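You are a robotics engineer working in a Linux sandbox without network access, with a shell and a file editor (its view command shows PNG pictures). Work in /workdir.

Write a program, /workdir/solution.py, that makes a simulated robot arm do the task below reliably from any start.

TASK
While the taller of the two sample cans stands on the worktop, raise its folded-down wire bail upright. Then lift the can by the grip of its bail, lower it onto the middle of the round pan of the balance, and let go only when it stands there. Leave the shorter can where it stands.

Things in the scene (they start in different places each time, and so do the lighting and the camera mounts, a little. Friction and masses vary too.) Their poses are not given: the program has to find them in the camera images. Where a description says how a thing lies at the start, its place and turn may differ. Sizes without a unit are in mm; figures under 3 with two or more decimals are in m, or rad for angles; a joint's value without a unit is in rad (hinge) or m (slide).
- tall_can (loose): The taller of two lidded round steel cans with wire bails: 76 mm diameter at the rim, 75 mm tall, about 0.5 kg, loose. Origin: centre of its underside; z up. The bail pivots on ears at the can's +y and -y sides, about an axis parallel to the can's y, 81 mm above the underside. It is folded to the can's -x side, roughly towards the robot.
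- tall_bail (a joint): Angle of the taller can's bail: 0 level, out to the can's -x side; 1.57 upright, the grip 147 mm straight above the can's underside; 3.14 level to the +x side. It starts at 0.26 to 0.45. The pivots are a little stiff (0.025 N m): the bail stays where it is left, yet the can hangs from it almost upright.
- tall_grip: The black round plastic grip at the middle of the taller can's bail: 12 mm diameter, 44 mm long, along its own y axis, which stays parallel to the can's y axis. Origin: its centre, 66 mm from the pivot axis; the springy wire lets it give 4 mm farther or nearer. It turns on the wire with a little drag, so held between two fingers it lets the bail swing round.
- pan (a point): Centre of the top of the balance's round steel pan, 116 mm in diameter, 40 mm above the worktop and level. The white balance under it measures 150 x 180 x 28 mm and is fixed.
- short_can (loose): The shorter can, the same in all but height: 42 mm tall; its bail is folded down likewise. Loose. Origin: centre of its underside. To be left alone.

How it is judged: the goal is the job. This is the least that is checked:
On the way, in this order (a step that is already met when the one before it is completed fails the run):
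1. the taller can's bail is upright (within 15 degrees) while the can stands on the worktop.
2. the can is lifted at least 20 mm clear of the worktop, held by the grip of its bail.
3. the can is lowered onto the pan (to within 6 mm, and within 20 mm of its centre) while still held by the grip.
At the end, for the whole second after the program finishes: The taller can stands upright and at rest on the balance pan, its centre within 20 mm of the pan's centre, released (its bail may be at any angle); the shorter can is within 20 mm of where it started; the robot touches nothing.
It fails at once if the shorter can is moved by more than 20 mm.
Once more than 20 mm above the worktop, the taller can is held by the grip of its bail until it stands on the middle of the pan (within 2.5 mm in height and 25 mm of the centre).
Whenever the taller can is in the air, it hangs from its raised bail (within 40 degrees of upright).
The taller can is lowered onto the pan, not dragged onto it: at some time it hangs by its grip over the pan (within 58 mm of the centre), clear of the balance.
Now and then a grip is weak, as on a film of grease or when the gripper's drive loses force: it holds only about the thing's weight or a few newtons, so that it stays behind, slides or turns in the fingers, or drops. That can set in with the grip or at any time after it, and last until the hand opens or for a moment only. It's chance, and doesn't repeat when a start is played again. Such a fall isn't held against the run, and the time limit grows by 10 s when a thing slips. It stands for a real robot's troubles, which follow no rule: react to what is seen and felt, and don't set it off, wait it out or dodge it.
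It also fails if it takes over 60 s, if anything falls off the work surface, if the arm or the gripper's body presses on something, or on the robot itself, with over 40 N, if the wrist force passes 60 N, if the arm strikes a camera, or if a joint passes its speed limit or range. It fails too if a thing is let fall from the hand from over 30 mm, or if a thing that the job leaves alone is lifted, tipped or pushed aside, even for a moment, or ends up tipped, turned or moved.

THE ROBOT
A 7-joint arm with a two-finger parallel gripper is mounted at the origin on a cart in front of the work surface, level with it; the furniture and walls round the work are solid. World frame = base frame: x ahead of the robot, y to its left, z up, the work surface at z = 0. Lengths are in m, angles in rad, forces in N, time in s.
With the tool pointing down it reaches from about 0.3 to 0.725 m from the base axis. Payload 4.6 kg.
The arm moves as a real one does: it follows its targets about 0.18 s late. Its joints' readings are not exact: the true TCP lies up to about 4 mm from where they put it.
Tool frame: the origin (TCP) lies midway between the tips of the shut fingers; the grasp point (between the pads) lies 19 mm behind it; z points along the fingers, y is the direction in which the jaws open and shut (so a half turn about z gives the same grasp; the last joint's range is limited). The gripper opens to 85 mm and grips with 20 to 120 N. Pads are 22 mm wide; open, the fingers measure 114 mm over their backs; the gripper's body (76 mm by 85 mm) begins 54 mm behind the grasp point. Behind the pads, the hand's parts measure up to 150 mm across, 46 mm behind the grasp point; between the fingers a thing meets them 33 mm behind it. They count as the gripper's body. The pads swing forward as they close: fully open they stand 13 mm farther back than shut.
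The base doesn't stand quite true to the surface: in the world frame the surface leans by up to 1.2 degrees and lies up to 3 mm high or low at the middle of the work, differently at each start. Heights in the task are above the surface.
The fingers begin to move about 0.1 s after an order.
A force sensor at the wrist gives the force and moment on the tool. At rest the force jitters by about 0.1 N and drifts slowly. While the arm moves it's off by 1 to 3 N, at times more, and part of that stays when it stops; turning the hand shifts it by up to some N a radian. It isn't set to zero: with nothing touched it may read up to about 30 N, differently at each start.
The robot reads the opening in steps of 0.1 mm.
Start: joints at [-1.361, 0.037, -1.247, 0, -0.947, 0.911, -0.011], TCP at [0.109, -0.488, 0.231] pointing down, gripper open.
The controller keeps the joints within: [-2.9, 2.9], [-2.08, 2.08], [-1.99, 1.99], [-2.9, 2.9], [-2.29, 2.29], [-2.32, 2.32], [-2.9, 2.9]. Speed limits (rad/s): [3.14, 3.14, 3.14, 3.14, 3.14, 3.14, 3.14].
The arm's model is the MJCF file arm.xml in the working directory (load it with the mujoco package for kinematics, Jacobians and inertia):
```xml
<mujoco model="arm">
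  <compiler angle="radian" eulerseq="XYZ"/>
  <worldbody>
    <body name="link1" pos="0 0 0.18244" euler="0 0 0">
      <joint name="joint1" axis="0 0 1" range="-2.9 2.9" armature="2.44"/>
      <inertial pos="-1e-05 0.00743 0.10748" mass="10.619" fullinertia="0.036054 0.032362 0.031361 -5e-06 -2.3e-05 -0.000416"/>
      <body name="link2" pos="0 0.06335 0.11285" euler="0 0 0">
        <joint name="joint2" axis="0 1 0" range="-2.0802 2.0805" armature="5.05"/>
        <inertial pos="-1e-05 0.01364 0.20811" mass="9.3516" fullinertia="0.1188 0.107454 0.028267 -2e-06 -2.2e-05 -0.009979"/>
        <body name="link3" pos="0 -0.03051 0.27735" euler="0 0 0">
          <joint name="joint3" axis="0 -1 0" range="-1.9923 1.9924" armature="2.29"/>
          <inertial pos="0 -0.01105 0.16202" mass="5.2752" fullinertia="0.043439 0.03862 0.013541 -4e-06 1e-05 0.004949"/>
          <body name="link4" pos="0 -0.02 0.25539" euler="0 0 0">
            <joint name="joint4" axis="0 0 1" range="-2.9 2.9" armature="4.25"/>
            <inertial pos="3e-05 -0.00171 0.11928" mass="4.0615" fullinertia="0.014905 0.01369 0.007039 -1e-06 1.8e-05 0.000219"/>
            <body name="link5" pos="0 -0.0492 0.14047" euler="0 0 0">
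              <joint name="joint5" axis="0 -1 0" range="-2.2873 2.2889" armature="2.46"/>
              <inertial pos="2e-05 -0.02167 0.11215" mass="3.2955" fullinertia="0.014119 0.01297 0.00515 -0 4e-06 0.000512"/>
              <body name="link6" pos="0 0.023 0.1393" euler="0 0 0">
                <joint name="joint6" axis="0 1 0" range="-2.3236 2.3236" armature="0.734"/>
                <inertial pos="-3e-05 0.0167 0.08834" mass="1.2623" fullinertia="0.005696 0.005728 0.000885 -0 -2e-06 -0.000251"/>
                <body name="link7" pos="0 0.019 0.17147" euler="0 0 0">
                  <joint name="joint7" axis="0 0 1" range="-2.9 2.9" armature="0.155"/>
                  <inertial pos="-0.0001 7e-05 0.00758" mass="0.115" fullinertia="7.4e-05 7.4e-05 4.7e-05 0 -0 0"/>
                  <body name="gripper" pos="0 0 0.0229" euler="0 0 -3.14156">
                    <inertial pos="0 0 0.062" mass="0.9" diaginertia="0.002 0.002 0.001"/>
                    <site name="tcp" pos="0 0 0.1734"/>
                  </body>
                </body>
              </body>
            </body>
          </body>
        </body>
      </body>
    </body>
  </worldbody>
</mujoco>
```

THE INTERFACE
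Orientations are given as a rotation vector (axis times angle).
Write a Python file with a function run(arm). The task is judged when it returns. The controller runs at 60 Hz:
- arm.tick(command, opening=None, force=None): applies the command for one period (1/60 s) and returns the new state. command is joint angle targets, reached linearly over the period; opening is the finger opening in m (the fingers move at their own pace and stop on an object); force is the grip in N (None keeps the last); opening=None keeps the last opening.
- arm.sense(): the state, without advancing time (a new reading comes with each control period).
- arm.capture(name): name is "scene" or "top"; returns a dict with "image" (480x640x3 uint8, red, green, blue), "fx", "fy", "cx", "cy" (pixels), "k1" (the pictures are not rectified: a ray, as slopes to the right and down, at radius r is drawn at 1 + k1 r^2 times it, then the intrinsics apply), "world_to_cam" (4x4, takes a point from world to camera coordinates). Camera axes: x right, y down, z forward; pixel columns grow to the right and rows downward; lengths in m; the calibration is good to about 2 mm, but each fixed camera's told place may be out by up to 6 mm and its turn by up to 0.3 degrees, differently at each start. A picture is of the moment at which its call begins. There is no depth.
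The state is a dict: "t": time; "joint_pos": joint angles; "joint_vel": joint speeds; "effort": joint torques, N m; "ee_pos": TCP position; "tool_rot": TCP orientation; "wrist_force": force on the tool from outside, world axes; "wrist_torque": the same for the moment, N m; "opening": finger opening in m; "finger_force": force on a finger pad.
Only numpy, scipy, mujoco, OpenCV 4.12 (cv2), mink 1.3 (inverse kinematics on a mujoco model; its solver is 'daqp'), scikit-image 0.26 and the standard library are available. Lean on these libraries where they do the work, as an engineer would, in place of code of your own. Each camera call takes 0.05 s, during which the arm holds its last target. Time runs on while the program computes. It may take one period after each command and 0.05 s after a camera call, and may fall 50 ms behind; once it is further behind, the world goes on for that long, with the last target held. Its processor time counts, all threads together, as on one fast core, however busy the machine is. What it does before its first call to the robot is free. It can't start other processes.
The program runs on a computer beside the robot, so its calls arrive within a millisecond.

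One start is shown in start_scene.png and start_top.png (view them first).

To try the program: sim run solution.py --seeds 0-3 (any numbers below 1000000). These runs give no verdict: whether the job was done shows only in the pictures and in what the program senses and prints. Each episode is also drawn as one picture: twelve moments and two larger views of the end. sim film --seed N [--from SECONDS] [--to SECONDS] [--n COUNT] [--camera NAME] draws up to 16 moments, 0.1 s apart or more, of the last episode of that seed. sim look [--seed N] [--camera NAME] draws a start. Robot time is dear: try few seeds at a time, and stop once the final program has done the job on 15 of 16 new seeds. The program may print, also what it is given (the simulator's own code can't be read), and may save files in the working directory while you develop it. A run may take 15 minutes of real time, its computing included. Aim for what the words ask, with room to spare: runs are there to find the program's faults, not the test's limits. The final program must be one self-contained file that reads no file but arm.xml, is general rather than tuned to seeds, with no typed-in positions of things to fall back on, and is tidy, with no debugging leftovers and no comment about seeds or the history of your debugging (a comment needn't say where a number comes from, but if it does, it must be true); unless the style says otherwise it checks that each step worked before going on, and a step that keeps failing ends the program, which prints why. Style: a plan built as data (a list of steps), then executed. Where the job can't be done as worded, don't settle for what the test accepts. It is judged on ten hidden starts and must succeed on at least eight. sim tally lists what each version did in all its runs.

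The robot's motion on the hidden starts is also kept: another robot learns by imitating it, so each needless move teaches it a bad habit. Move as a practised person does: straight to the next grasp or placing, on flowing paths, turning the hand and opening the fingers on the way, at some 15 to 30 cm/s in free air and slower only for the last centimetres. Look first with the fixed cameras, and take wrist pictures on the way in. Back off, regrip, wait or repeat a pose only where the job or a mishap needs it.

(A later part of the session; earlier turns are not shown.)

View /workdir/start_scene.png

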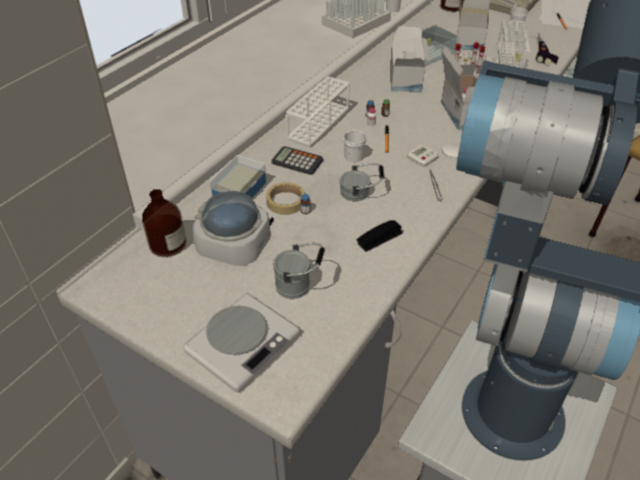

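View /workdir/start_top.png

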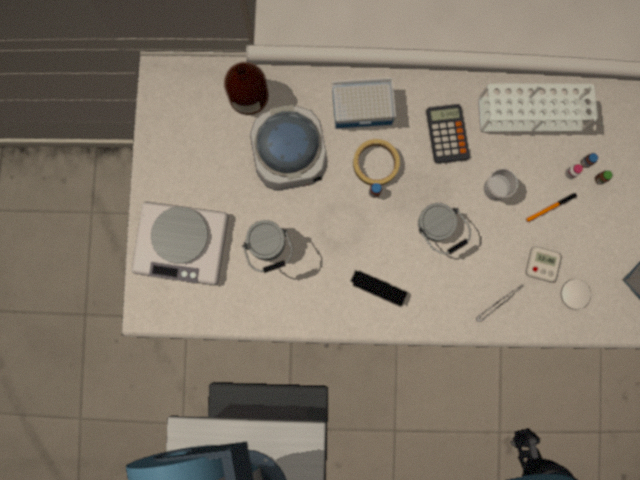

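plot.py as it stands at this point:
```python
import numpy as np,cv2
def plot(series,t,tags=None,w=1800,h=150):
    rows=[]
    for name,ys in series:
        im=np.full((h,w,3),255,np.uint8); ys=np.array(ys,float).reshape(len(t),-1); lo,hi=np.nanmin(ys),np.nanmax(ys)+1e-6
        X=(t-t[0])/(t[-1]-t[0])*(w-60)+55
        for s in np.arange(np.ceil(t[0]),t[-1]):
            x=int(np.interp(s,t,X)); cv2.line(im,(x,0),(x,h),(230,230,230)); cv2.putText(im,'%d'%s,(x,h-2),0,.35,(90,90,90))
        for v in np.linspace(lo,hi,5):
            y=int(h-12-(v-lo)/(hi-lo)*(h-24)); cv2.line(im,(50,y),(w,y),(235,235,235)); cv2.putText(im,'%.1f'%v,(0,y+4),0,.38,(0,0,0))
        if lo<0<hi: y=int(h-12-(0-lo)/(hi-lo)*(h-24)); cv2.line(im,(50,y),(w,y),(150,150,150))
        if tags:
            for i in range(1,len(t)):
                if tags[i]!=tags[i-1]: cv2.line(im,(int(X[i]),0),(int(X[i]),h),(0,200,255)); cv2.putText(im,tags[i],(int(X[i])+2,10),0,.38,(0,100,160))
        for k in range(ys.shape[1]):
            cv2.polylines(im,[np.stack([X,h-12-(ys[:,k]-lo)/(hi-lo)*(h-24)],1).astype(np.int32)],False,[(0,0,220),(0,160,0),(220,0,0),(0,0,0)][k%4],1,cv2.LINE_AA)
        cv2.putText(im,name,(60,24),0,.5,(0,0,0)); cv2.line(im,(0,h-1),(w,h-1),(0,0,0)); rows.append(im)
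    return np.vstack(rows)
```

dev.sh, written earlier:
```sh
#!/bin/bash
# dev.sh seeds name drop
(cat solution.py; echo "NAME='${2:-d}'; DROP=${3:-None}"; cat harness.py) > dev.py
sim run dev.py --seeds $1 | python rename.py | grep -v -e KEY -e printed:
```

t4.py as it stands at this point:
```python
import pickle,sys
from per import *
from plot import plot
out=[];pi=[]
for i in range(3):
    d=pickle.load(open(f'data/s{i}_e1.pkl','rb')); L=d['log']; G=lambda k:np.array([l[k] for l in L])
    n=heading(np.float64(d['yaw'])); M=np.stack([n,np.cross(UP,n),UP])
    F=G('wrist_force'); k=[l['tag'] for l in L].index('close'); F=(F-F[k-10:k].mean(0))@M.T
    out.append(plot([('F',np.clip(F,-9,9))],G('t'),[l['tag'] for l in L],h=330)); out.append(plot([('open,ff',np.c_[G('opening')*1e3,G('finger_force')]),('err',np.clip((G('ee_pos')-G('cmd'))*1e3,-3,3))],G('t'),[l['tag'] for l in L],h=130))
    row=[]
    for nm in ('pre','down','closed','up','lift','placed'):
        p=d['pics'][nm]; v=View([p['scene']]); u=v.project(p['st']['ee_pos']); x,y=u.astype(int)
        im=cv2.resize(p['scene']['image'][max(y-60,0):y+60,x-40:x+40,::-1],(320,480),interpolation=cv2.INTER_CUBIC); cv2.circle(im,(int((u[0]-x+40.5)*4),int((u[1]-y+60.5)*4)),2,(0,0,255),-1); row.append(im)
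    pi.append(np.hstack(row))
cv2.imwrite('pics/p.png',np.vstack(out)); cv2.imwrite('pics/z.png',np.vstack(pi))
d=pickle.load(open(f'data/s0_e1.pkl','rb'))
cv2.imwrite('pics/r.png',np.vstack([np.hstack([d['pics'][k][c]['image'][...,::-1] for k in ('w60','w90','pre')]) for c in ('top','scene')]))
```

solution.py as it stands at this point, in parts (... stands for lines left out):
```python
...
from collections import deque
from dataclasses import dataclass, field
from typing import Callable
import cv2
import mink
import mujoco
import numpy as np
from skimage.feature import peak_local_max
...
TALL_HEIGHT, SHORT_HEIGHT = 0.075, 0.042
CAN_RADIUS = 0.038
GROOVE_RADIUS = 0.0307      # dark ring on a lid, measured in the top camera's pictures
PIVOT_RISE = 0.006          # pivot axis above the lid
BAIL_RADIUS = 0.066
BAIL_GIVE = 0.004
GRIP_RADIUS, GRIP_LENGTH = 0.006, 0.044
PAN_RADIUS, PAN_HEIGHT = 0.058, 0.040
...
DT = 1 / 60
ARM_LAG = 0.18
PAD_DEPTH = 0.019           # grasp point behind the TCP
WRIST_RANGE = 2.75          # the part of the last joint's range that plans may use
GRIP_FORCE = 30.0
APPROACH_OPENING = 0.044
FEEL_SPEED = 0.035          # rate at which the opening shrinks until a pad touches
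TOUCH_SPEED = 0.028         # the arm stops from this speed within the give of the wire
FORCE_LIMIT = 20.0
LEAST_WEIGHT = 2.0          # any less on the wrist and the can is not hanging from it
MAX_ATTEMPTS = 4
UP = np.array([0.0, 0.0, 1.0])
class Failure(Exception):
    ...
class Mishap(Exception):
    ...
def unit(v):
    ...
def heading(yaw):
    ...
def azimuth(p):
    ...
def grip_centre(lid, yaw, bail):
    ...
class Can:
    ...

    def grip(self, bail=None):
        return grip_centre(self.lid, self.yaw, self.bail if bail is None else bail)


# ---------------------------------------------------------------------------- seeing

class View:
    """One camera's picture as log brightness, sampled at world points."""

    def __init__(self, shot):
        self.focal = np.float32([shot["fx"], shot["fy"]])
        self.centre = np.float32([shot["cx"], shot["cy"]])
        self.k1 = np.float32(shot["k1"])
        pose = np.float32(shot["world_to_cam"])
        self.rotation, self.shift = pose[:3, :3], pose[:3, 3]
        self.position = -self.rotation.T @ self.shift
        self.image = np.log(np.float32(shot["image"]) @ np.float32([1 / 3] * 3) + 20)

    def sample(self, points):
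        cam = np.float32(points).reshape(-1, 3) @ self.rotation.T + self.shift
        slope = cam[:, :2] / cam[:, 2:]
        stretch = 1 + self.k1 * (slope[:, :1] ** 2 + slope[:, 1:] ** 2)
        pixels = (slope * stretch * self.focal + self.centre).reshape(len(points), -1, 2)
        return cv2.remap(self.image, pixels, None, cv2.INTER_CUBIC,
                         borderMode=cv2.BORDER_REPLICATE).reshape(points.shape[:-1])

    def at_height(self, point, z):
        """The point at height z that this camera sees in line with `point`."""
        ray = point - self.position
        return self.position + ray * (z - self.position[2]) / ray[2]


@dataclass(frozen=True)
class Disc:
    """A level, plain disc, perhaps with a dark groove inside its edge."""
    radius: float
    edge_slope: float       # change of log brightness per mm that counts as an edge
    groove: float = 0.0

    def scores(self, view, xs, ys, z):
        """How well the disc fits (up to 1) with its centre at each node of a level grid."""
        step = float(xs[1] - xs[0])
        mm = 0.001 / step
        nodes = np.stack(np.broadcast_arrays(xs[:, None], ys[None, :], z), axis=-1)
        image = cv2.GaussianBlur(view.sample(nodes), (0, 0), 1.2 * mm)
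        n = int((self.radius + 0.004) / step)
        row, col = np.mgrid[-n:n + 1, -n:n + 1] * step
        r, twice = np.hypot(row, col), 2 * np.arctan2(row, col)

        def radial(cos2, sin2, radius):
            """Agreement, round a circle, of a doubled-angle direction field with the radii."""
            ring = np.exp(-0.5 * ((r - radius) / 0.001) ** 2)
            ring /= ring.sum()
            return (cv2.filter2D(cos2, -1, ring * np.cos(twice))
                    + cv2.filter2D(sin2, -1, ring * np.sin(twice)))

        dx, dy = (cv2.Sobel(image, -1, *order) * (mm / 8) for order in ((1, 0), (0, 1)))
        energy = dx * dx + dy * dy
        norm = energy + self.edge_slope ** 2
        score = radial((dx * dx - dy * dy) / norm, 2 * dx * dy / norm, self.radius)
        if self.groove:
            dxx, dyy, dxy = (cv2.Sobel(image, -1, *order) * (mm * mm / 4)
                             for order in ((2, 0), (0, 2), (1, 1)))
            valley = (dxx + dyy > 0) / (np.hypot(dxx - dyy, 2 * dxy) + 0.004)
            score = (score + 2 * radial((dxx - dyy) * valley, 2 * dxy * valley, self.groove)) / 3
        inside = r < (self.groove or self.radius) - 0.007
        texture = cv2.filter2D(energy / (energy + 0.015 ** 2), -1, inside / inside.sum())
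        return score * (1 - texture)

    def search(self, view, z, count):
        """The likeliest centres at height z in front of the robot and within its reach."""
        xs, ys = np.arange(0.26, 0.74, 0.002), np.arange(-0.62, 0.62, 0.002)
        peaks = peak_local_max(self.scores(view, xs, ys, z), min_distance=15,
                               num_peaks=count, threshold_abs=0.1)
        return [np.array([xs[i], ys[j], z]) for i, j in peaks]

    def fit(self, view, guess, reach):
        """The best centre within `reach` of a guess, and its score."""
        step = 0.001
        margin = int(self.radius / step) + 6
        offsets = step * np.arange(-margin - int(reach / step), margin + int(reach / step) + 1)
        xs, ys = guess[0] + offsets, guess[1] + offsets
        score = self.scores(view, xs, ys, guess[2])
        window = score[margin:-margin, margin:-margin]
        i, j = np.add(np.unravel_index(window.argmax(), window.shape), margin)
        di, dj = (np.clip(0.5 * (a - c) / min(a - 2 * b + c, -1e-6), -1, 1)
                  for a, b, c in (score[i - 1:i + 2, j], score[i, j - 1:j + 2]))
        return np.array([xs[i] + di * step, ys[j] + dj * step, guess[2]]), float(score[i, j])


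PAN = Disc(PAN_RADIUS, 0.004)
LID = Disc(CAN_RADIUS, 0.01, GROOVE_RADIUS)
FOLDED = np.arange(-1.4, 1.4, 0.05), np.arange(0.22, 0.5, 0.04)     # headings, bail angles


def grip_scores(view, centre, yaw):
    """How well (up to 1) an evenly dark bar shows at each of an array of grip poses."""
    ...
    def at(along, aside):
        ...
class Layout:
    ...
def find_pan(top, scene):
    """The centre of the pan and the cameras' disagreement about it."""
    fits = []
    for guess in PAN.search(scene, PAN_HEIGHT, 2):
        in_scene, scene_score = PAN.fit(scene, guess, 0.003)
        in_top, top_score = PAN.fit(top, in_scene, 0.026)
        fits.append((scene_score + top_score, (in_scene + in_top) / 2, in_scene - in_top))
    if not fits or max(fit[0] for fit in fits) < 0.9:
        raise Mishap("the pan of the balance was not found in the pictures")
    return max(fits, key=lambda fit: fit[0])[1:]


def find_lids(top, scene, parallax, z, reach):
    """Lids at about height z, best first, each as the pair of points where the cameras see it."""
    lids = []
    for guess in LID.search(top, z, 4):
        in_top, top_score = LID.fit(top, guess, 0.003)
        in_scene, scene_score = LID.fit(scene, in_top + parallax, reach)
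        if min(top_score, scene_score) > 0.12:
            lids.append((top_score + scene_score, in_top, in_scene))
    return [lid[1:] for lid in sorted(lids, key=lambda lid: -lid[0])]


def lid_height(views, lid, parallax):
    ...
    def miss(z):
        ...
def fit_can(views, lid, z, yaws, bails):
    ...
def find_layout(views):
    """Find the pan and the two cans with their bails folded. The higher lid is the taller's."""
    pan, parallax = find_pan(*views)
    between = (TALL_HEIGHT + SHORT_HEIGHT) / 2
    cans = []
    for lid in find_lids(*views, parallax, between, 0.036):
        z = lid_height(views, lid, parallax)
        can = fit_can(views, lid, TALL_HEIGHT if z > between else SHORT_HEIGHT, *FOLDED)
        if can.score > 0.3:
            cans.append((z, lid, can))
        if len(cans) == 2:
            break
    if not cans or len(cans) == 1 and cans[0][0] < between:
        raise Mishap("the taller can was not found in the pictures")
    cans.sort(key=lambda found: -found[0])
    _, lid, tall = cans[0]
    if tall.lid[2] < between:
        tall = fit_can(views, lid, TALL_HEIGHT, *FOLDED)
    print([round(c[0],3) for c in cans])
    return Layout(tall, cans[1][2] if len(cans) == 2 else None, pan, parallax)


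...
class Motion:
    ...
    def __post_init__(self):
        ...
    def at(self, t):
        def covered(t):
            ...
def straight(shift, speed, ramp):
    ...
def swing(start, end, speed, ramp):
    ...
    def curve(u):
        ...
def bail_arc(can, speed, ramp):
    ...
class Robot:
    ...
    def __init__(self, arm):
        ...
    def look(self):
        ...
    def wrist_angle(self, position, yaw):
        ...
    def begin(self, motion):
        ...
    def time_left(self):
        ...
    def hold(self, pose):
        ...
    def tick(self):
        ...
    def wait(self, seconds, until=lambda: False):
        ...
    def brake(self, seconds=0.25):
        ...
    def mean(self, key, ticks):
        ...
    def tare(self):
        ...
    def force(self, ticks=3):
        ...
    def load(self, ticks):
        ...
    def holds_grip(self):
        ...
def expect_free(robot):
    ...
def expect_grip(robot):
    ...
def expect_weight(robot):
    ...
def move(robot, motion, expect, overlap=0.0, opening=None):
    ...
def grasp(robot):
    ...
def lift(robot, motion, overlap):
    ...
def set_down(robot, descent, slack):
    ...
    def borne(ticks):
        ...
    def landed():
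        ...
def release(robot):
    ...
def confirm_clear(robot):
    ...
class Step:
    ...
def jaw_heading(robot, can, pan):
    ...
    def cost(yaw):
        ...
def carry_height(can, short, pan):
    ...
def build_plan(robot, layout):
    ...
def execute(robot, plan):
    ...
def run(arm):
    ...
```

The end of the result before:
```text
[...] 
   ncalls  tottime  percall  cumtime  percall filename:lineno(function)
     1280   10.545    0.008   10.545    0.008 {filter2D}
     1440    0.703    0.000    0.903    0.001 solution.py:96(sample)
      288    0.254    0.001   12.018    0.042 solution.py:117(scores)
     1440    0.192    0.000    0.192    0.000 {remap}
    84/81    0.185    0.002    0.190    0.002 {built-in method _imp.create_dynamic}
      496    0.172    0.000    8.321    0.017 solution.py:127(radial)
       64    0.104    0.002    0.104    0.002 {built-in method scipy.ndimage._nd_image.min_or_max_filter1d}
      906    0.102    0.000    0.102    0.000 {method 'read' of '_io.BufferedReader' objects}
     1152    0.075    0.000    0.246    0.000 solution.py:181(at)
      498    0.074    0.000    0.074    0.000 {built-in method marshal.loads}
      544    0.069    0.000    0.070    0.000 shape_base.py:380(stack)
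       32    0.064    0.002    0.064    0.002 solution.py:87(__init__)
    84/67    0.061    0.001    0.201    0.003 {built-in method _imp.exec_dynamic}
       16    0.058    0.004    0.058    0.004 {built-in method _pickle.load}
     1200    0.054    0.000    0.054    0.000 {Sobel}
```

```bash
cd /workdir; python - <<'E'
s=open('solution.py').read()
a=s.index('class View'); b=s.index('PAN = Disc(')
s=s[:a]+'''class View:
    """One camera's picture as log brightness, sampled at world points."""

    def __init__(self, shot):
        self.intrinsics = [float(shot[key]) for key in ("fx", "fy", "cx", "cy", "k1")]
        self.world_to_cam = np.asarray(shot["world_to_cam"])[:3]
        self.position = -self.world_to_cam[:, :3].T @ self.world_to_cam[:, 3]
        self.image = np.log(cv2.transform(np.float32(shot["image"]), np.full((1, 3), 1 / 3)) + 20)

    def sample(self, points):
        fx, fy, cx, cy, k1 = self.intrinsics
        flat = np.float32(points).reshape(len(points), -1, 3)
        x, y, z = cv2.split(cv2.transform(flat, self.world_to_cam))
        x, y = x / z, y / z
        stretch = 1 + k1 * (x * x + y * y)
        return cv2.remap(self.image, fx * x * stretch + cx, fy * y * stretch + cy, cv2.INTER_CUBIC,
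                         borderMode=cv2.BORDER_REPLICATE).reshape(points.shape[:-1])

    def at_height(self, point, z):
        """The point at height z that this camera sees in line with `point`."""
        ray = point - self.position
        return self.position + ray * (z - self.position[2]) / ray[2]


@dataclass(frozen=True)
class Disc:
    """A level, plain disc, perhaps with a dark groove inside its edge."""
    radius: float
    edge_slope: float       # change of log brightness per mm that counts as an edge
    groove: float = 0.0

    def scores(self, view, corner, shape, step):
        """How well the disc fits (up to 1) with its centre at each node of a level grid."""
        n, mm = int((self.radius + 0.004) / step), 0.001 / step
        xs, ys = (corner[k] + step * np.arange(-n, shape[k] + n) for k in (0, 1))
        nodes = np.stack(np.broadcast_arrays(xs[:, None], ys[None, :], corner[2]), axis=-1)
        image = cv2.GaussianBlur(view.sample(nodes), (0, 0), 1.2 * mm)
        row, col = np.mgrid[-n:n + 1, -n:n + 1] * step
        r, twice = np.hypot(row, col), 2 * np.arctan2(row, col)

        def correlate(values, kernel):
            return cv2.matchTemplate(values, np.float32(kernel), cv2.TM_CCORR)

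        def radial(cos2, sin2, radius):
            """Agreement, round a circle, of a doubled-angle direction field with the radii."""
            ring = np.maximum(1 - np.abs(r - radius) / 0.0024, 0)
            ring /= ring.sum()
            return correlate(cos2, ring * np.cos(twice)) + correlate(sin2, ring * np.sin(twice))

        dx, dy = (cv2.Sobel(image, -1, *order) * (mm / 8) for order in ((1, 0), (0, 1)))
        energy = dx * dx + dy * dy
        norm = energy + self.edge_slope ** 2
        score = radial((dx * dx - dy * dy) / norm, 2 * dx * dy / norm, self.radius)
        if self.groove:
            dxx, dyy, dxy = (cv2.Sobel(image, -1, *order) * (mm * mm / 4)
                             for order in ((2, 0), (0, 2), (1, 1)))
            valley = (dxx + dyy > 0) / (np.hypot(dxx - dyy, 2 * dxy) + 0.004)
            score = (score + 2 * radial((dxx - dyy) * valley, 2 * dxy * valley, self.groove)) / 3
        inside = r < (self.groove or self.radius) - 0.007
        return score * (1 - correlate(energy / (energy + 0.015 ** 2), inside / inside.sum()))

    def search(self, view, z, count):
        """The likeliest centres at height z in front of the robot and within its reach."""
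        step = 0.002
        corner = np.array([0.28, -0.62, z])
        score = self.scores(view, corner, (round(0.44 / step), round(1.24 / step)), step)
        peaks = peak_local_max(score, min_distance=15, num_peaks=count, threshold_abs=0.1,
                               exclude_border=False)
        return [corner + step * np.append(peak, 0) for peak in peaks]

    def fit(self, view, guess, reach, step=0.001):
        """The best centre within `reach` of a guess, and its score."""
        n = round(reach / step) + 1
        corner = guess - step * np.array([n, n, 0])
        score = self.scores(view, corner, (2 * n + 1, 2 * n + 1), step)
        window = score[1:-1, 1:-1]
        i, j = np.add(np.unravel_index(window.argmax(), window.shape), 1)
        di, dj = (np.clip(0.5 * (a - c) / min(a - 2 * b + c, -1e-6), -1, 1)
                  for a, b, c in (score[i - 1:i + 2, j], score[i, j - 1:j + 2]))
        return corner + step * np.array([i + di, j + dj, 0]), float(score[i, j])


'''+s[b:]
s=s.replace("PAN.fit(scene, guess, 0.003)","PAN.fit(scene, guess, 0.004, 0.002)").replace("PAN.fit(top, in_scene, 0.026)","PAN.fit(top, in_scene, 0.026, 0.002)")
s=s.replace("LID.fit(scene, in_top + parallax, reach)","LID.fit(scene, in_top + parallax, reach, 0.0015)")
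open('solution.py','w').write(s)
E
python -m cProfile -s tottime t7.py | head -46
```

```text
[np.float64(0.07), np.float64(0.031)]
0 [ 0.523 -0.043  0.075] 0.09 0.35 s=0.64 [ 0.555 -0.339  0.042] 0.14 0.49 s=0.62 [0.508 0.145 0.04 ] 0.64 0.07500000000000001
[np.float64(0.075), np.float64(0.041)]
1 [ 0.408 -0.321  0.075] 0.54 0.48 s=0.72 [ 0.481 -0.054  0.042] 0.18 0.43 s=0.70 [0.491 0.118 0.04 ] 0.30 0.1077077252513412
[np.float64(0.067), np.float64(0.041)]
2 [ 0.474 -0.412  0.075] 0.08 0.43 s=0.57 [ 0.447 -0.143  0.042] 0.00 0.35 s=0.59 [0.426 0.023 0.04 ] 0.30 0.1077077252513412
[np.float64(0.074), np.float64(0.042)]
3 [ 0.38  -0.317  0.075] 0.36 0.41 s=0.67 [ 0.506 -0.177  0.042] -0.45 0.35 s=0.72 [0.42  0.135 0.04 ] 0.25 0.1077077252513412
[np.float64(0.079), np.float64(0.042)]
4 [ 0.481 -0.301  0.075] 0.13 0.42 s=0.68 [ 0.498 -0.145  0.042] -0.04 0.45 s=0.68 [0.461 0.011 0.04 ] 0.22 0.1077077252513412
[np.float64(0.068), np.float64(0.035)]
5 [ 0.406 -0.401  0.075] -0.06 0.46 s=0.65 [ 0.543 -0.128  0.042] -0.74 0.33 s=0.78 [0.501 0.034 0.04 ] 0.32 0.1077077252513412
[np.float64(0.077), np.float64(0.042)]
6 [ 0.504 -0.042  0.075] 0.04 0.39 s=0.68 [ 0.565 -0.347  0.042] -0.32 0.31 s=0.66 [0.586 0.12  0.04 ] 0.32 0.07500000000000001
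[np.float64(0.061), np.float64(0.036)]
7 [ 0.466 -0.445  0.075] 0.19 0.38 s=0.48 [ 0.514 -0.095  0.042] -0.02 0.30 s=0.68 [0.499 0.104 0.04 ] 0.29 0.1077077252513412
[np.float64(0.071), np.float64(0.039)]
8 [ 0.47  -0.101  0.075] 0.40 0.33 s=0.71 [ 0.545 -0.372  0.042] -0.26 0.36 s=0.67 [0.485 0.098 0.04 ] 0.26 0.07500000000000001
[np.float64(0.075), np.float64(0.04)]
9 [ 0.478 -0.242  0.075] 0.29 0.45 s=0.62 [ 0.564 -0.356  0.042] 0.16 0.41 s=0.56 [0.457 0.025 0.04 ] 0.30 0.07500000000000001
[np.float64(0.072), np.float64(0.038)]
10 [ 0.476 -0.285  0.075] 0.08 0.43 s=0.70 [ 0.514 -0.137  0.042] -0.58 0.45 s=0.66 [0.512 0.037 0.04 ] 0.31 0.1077077252513412
[np.float64(0.076), np.float64(0.045)]
11 [ 0.421 -0.223  0.075] -0.33 0.39 s=0.67 [ 0.369 -0.32   0.042] -0.23 0.32 s=0.69 [0.496 0.024 0.04 ] 0.31 0.1077077252513412
[np.float64(0.081), np.float64(0.041)]
12 [ 0.509 -0.432  0.075] 0.60 0.37 s=0.64 [ 0.553 -0.105  0.042] -0.21 0.39 s=0.65 [0.543 0.131 0.04 ] 0.32 0.1077077252513412
[np.float64(0.073), np.float64(0.038)]
13 [ 0.533 -0.309  0.075] -0.08 0.48 s=0.65 [ 0.531 -0.096  0.042] -0.34 0.30 s=0.72 [0.453 0.125 0.04 ] 0.31 0.1077077252513412
[np.float64(0.076), np.float64(0.043)]
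14 [ 0.497 -0.286  0.075] 0.11 0.27 s=0.68 [ 0.557 -0.144  0.042] 0.25 0.31 s=0.68 [0.44  0.052 0.04 ] 0.31 0.1077077252513412
[np.float64(0.065), np.float64(0.023)]
15 [ 0.464 -0.136  0.075] -0.76 0.45 s=0.74 [ 0.551 -0.402  0.042] -0.05 0.36 s=0.65 [0.481 0.057 0.04 ] 0.31 0.07500000000000001
         690435 function calls (673320 primitive calls) in 6.280 seconds

   Ordered by: internal time

   ncalls  tottime  percall  cumtime  percall filename:lineno(function)
     1280    3.210    0.003    3.210    0.003 {matchTemplate}
      544    0.390    0.001    0.391    0.001 shape_base.py:380(stack)
    84/81    0.205    0.002    0.210    0.003 {built-in method _imp.create_dynamic}
      288    0.182    0.001    4.500    0.016 solution.py:115(scores)
     1440    0.166    0.000    0.166    0.000 {remap}
     1440    0.166    0.000    0.166    0.000 {split}
     1440    0.146    0.000    0.556    0.000 solution.py:93(sample)
      496    0.109    0.000    2.640    0.005 solution.py:127(radial)
       64    0.096    0.001    0.096    0.001 {built-in method scipy.ndimage._nd_image.min_or_max_filter1d}
```

```bash
cd /workdir; sed -i 's/between, 0.036)/between, 0.045)/' solution.py; cat > pl.py <<'E'
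import pickle,sys,numpy as np,cv2
from plot import plot
UP=np.array([0,0,1.])
out=[]
for nm in sys.argv[1:]:
    d=pickle.load(open(f'data/s{nm}.pkl','rb')); L=d['log']; G=lambda k:np.array([l[k] for l in L])
    y=d['info'][0]['yaw']; n=np.array([np.cos(y),np.sin(y),0]); M=np.stack([n,np.cross(UP,n),UP])
    tags=[l['tag'][:9] for l in L]; F=G('wrist_force'); k=[t[:5] for t in tags].index('grasp'); F=(F-F[k+10:k+20].mean(0))@M.T
    t=G('t'); v=np.linalg.norm(np.gradient(G('ee_pos'),t,axis=0),axis=1)
    out.append(plot([(nm+' F',np.clip(F,-10,10))],t,tags,h=170)); out.append(plot([('open,ff,v cm/s,z cm',np.c_[np.minimum(G('opening')*1e3,46),G('finger_force'),v*100,G('ee_pos')[:,2]*100])],t,tags,h=150))
cv2.imwrite('pics/p.png',np.vstack(out))
E
./dev.sh 3-8; python pl.py {3..8}_d
```

View /workdir/pics/p.png

```text
seed 3: ran (11.7 s, 0.17 s of it while the program computed)
  peaks (forces smoothed over 0.04 s; joint_speed as a share of its limit): {'wrist_N': 6.65, 'joint_speed': 0.21}
    [np.float64(0.073), np.float64(0.041)]
    plan t=0.0 [ 0.38  -0.317  0.075] yaw 0.35 bail 0.41 score 0.67
    The taller can stands on the pan.
    t=10.3
seed 4: ran (11.79 s, 0.38 s of it while the program computed)
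  peaks (forces smoothed over 0.04 s; joint_speed as a share of its limit): {'wrist_N': 5.53, 'joint_speed': 0.19}
    [np.float64(0.079), np.float64(0.041)]
    plan t=0.0 [ 0.481 -0.301  0.075] yaw 0.16 bail 0.38 score 0.64
    The taller can stands on the pan.
    t=10.3
seed 5: ran (11.73 s, 0.37 s of it while the program computed)
  peaks (forces smoothed over 0.04 s; joint_speed as a share of its limit): {'wrist_N': 7.09, 'joint_speed': 0.27}
    [np.float64(0.071), np.float64(0.038)]
    plan t=0.0 [ 0.406 -0.401  0.075] yaw -0.05 bail 0.45 score 0.65
    The taller can stands on the pan.
    t=10.3
seed 6: ran (11.65 s, 0.35 s of it while the program computed)
  peaks (forces smoothed over 0.04 s; joint_speed as a share of its limit): {'wrist_N': 6.91, 'joint_speed': 0.22}
    [np.float64(0.071), np.float64(0.036)]
    plan t=0.0 [ 0.505 -0.042  0.075] yaw 0.04 bail 0.39 score 0.68
    The taller can stands on the pan.
    t=10.2
seed 7: ran (12.15 s, 0.47 s of it while the program computed)
  peaks (forces smoothed over 0.04 s; joint_speed as a share of its limit): {'wrist_N': 7.14, 'joint_speed': 0.17}
    [np.float64(0.061), np.float64(0.036)]
    plan t=0.0 [ 0.466 -0.445  0.075] yaw 0.21 bail 0.38 score 0.53
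    The taller can stands on the pan.
    t=10.7
seed 8: ran (11.22 s, 0.17 s of it while the program computed)
  peaks (forces smoothed over 0.04 s; joint_speed as a share of its limit): {'wrist_N': 5.66, 'joint_speed': 0.19}
    [np.float64(0.072), np.float64(0.039)]
    plan t=0.0 [ 0.47  -0.101  0.075] yaw 0.39 bail 0.33 score 0.66
    The taller can stands on the pan.
    t=9.7
seed 3 drawn, picture: /workdir/pics/film_27_3.png
seed 4 drawn, picture: /workdir/pics/film_27_4.png
seed 5 drawn, picture: /workdir/pics/film_27_5.png
seed 6 drawn, picture: /workdir/pics/film_27_6.png
seed 7 drawn, picture: /workdir/pics/film_27_7.png
seed 8 drawn, picture: /workdir/pics/film_27_8.png
6 run
```

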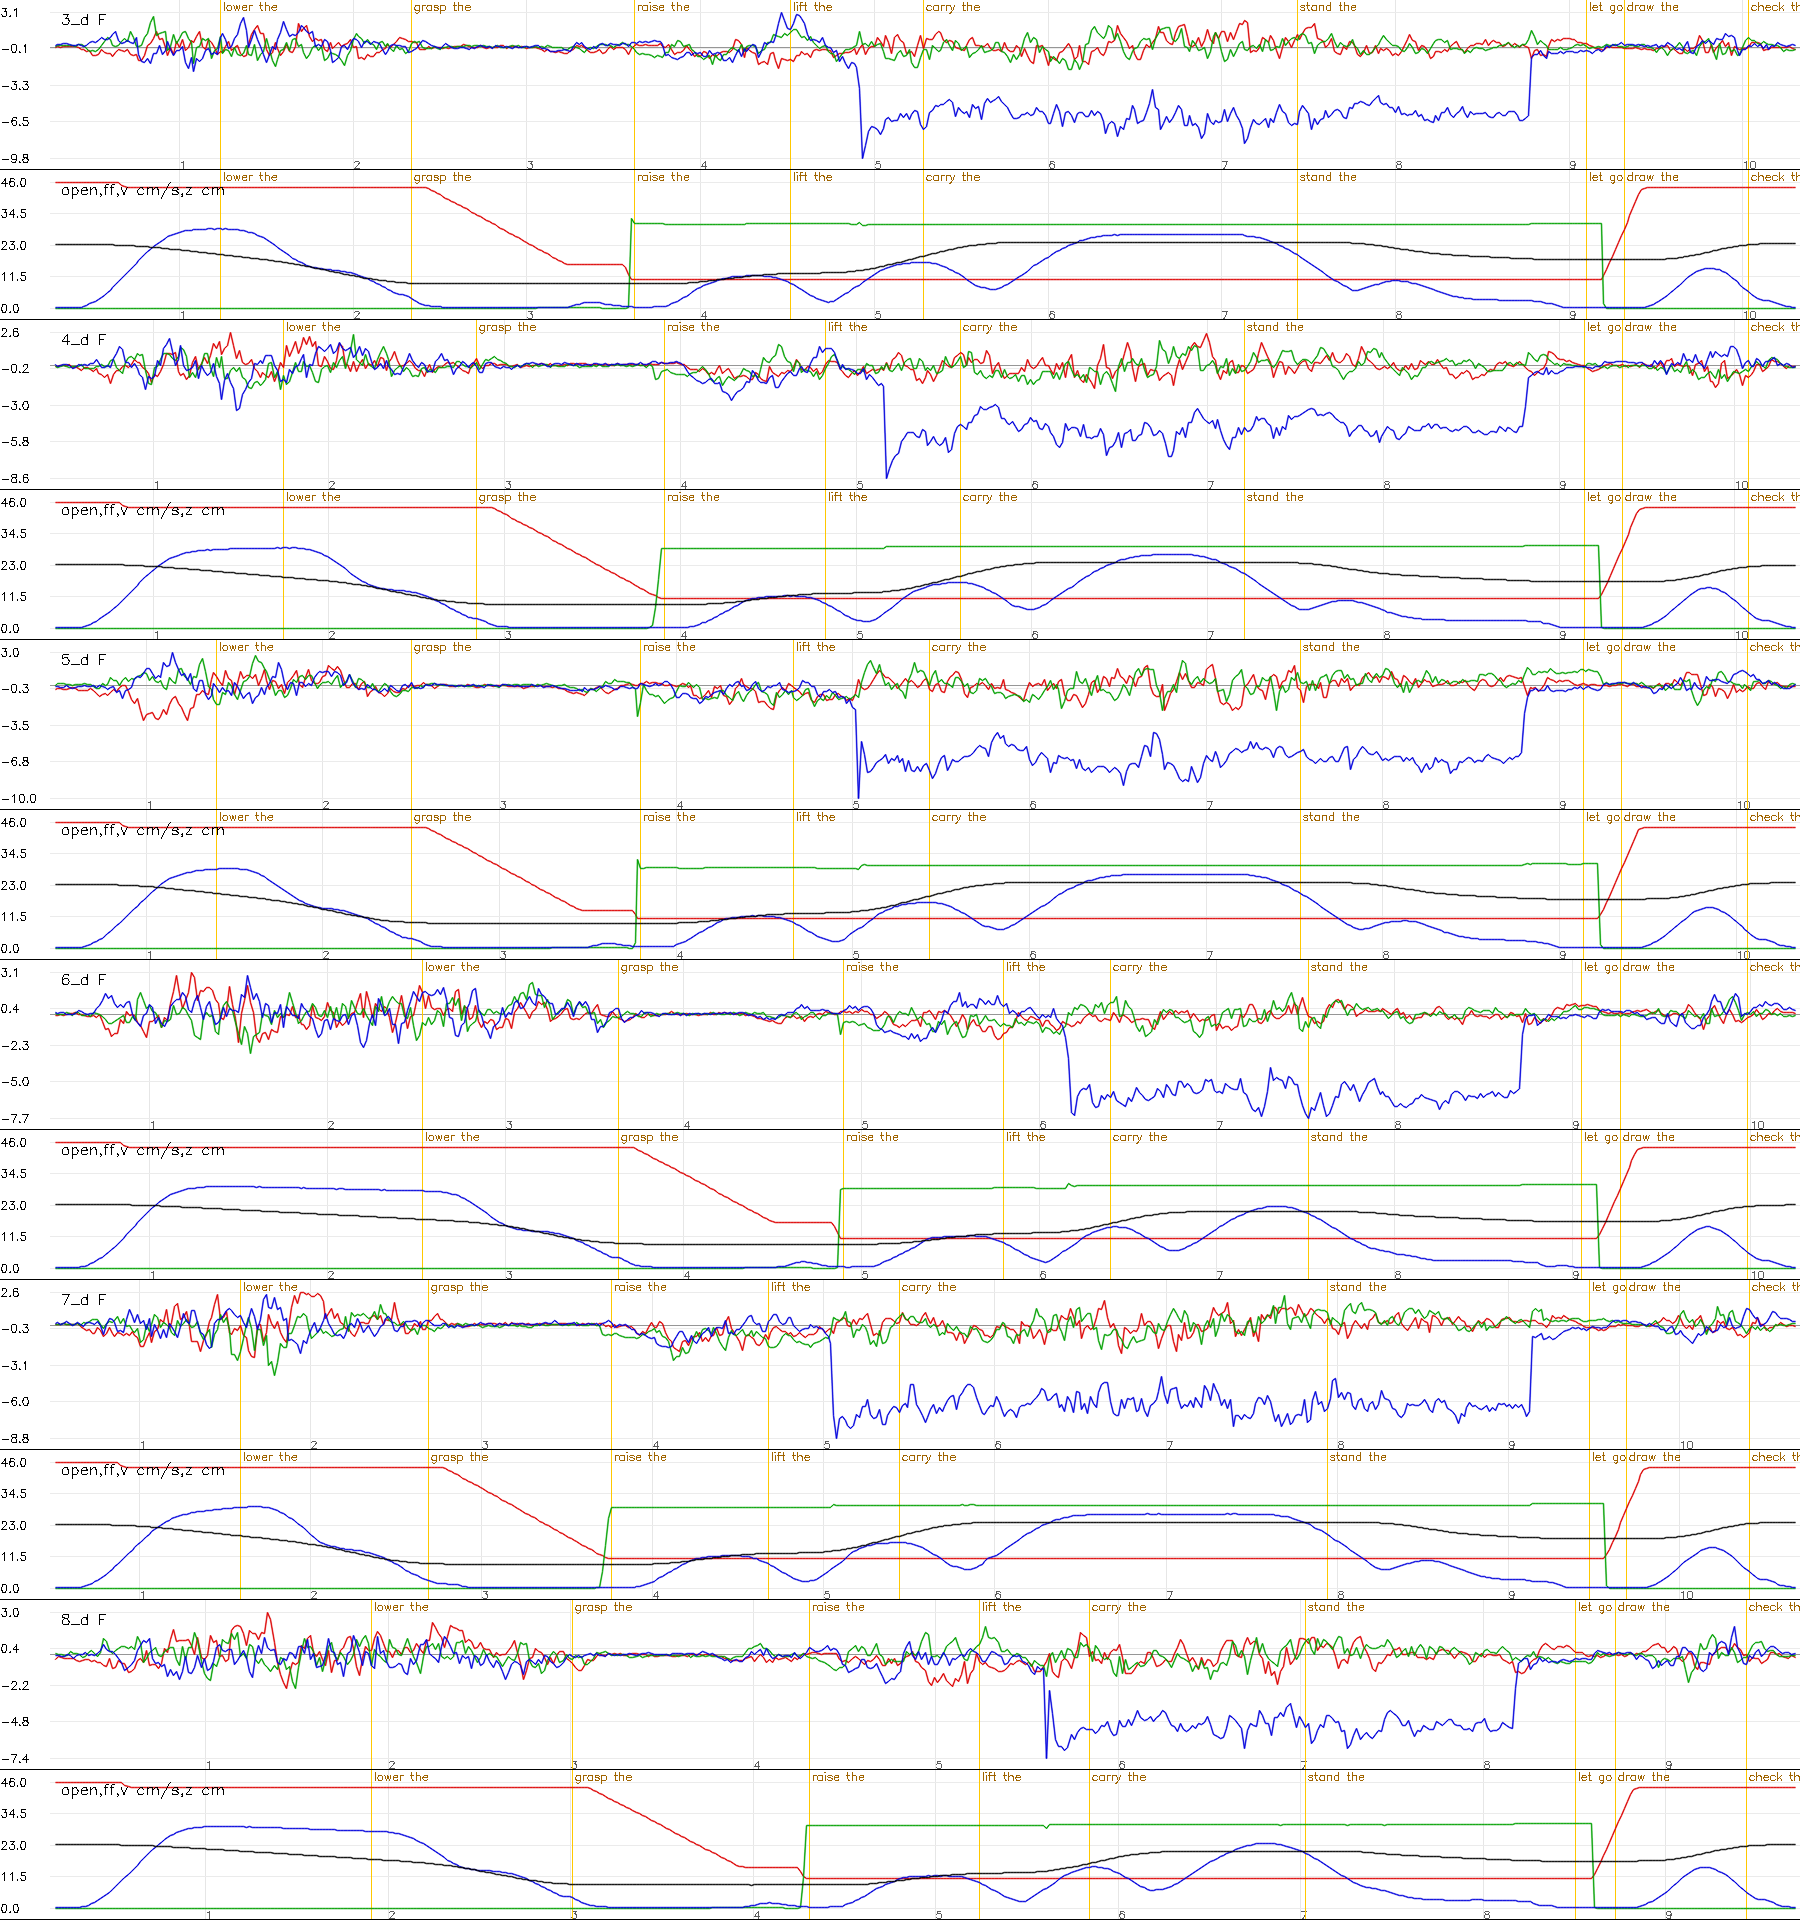

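View /workdir/pics/film_27_5.png

```bash
cd /workdir; cat > ends.py <<'E'
import pickle,sys
from solution import *
np.set_printoptions(precision=1,suppress=True)
ims=[]
for nm in sys.argv[1:]:
    d=pickle.load(open(f'data/s{nm}.pkl','rb')); P=d['pics']; v0=View(P[1][2]); v=View(P[-1][2])
    pan,_=PAN.fit(v0,d['info'][0]['pan'],.016)
    lid,s=LID.fit(v,pan+.0725*UP,.02)
    L=d['log']; tags=[l['tag'] for l in L]; G=lambda k:np.array([l[k] for l in L])
    k=[t[:5] for t in tags].index('grasp'); F=G('wrist_force')[:,2]; F=F-F[k+10:k+20].mean(); z=G('ee_pos')[:,2]
    a=[t[:4] for t in tags].index('lift'); j=a+np.argmax(F[a:]<-3)
    r=[t[:5] for t in tags].index('raise')
    top=z[r]+.066*(1-np.sin(d['info'][0]['bail']))
    print(nm,'can-pan mm',(lid-pan)[:2]*1e3,'score %.2f'%s,'liftoff above arc end %.1f'%((z[j-1]-top)*1e3),'shift %.1f'%(np.linalg.norm((G('ee_pos')[r+5]-G('ee_pos')[k+20])[:2])*1e3),'min ff %.1f'%G('finger_force')[r+3:[t[:3] for t in tags].index('let')].min())
    c=P[-1][2]; T=c['world_to_cam']; q=T[:3,:3]@(pan+.06*UP)+T[:3,3]; x,y=int(q[0]/q[2]*c['fx']+c['cx']),int(q[1]/q[2]*c['fy']+c['cy'])
    ims.append(cv2.resize(c['image'][y-80:y+70,x-60:x+60,::-1],(300,375),interpolation=cv2.INTER_CUBIC))
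while len(ims)%6: ims.append(ims[0]*0)
cv2.imwrite('pics/z.png',np.vstack([np.hstack(ims[i:i+6]) for i in range(0,len(ims),6)]))
E
python ends.py {3..8}_d
```

View /workdir/pics/z.png

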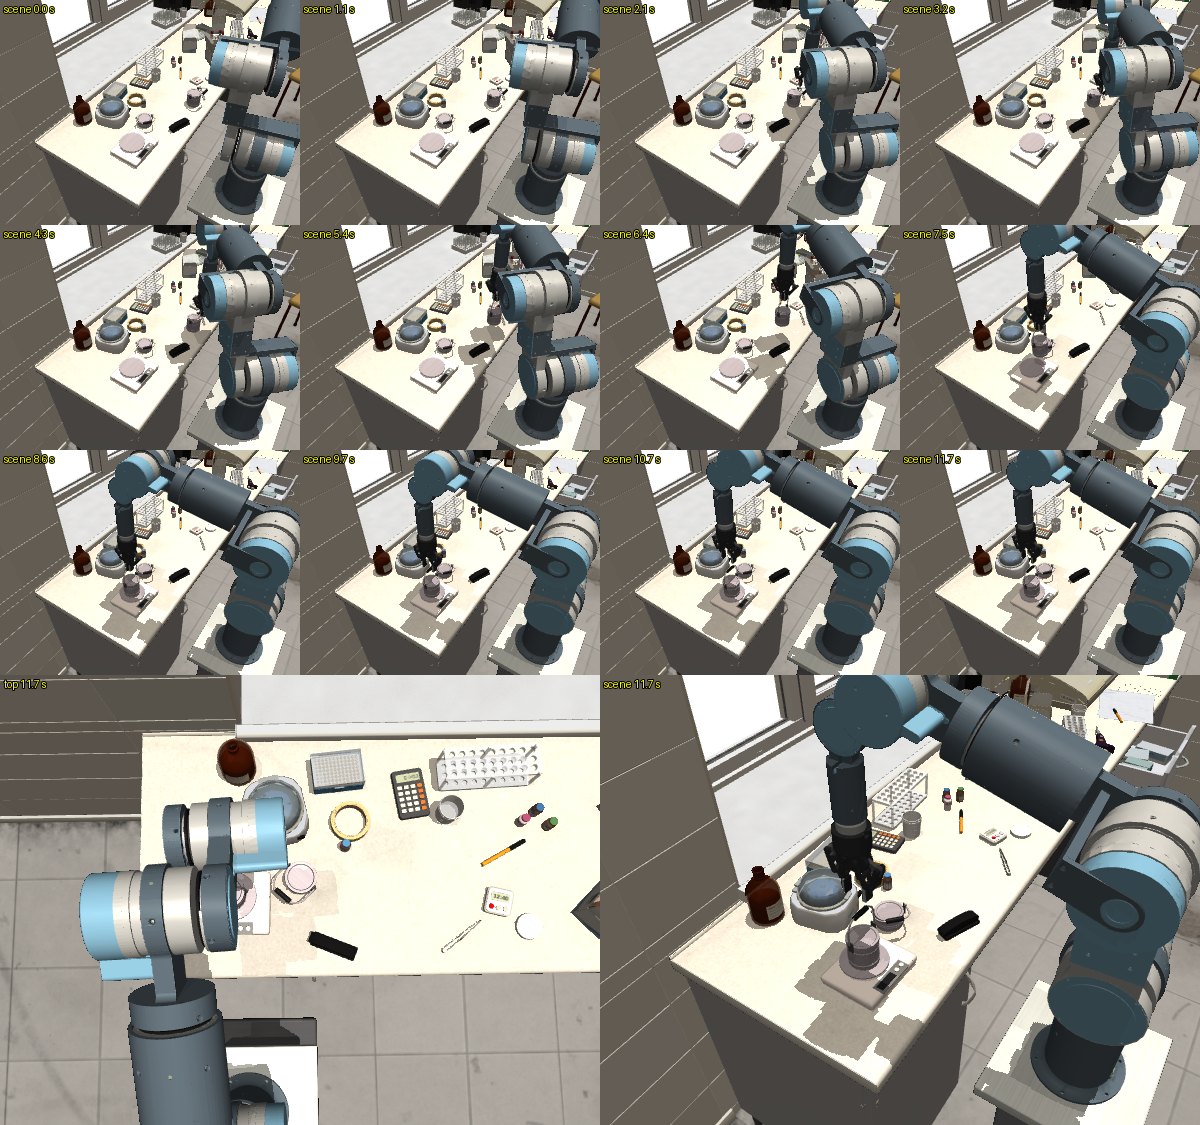

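```text
3_d can-pan mm [ 1.6 -3.4] score 0.21 liftoff above arc end 7.4 shift 5.1 min ff 30.2
4_d can-pan mm [0.2 2.4] score 0.28 liftoff above arc end 4.0 shift 0.3 min ff 29.1
5_d can-pan mm [ 2.7 -1.1] score 0.32 liftoff above arc end 4.8 shift 3.4 min ff 28.8
6_d can-pan mm [-0.6  1.9] score 0.26 liftoff above arc end 5.2 shift 4.8 min ff 29.1
7_d can-pan mm [ 1.8 -8.4] score 0.23 liftoff above arc end 5.9 shift 0.4 min ff 29.3
8_d can-pan mm [-0.3 -1.5] score 0.15 liftoff above arc end 5.2 shift 4.3 min ff 29.2
```

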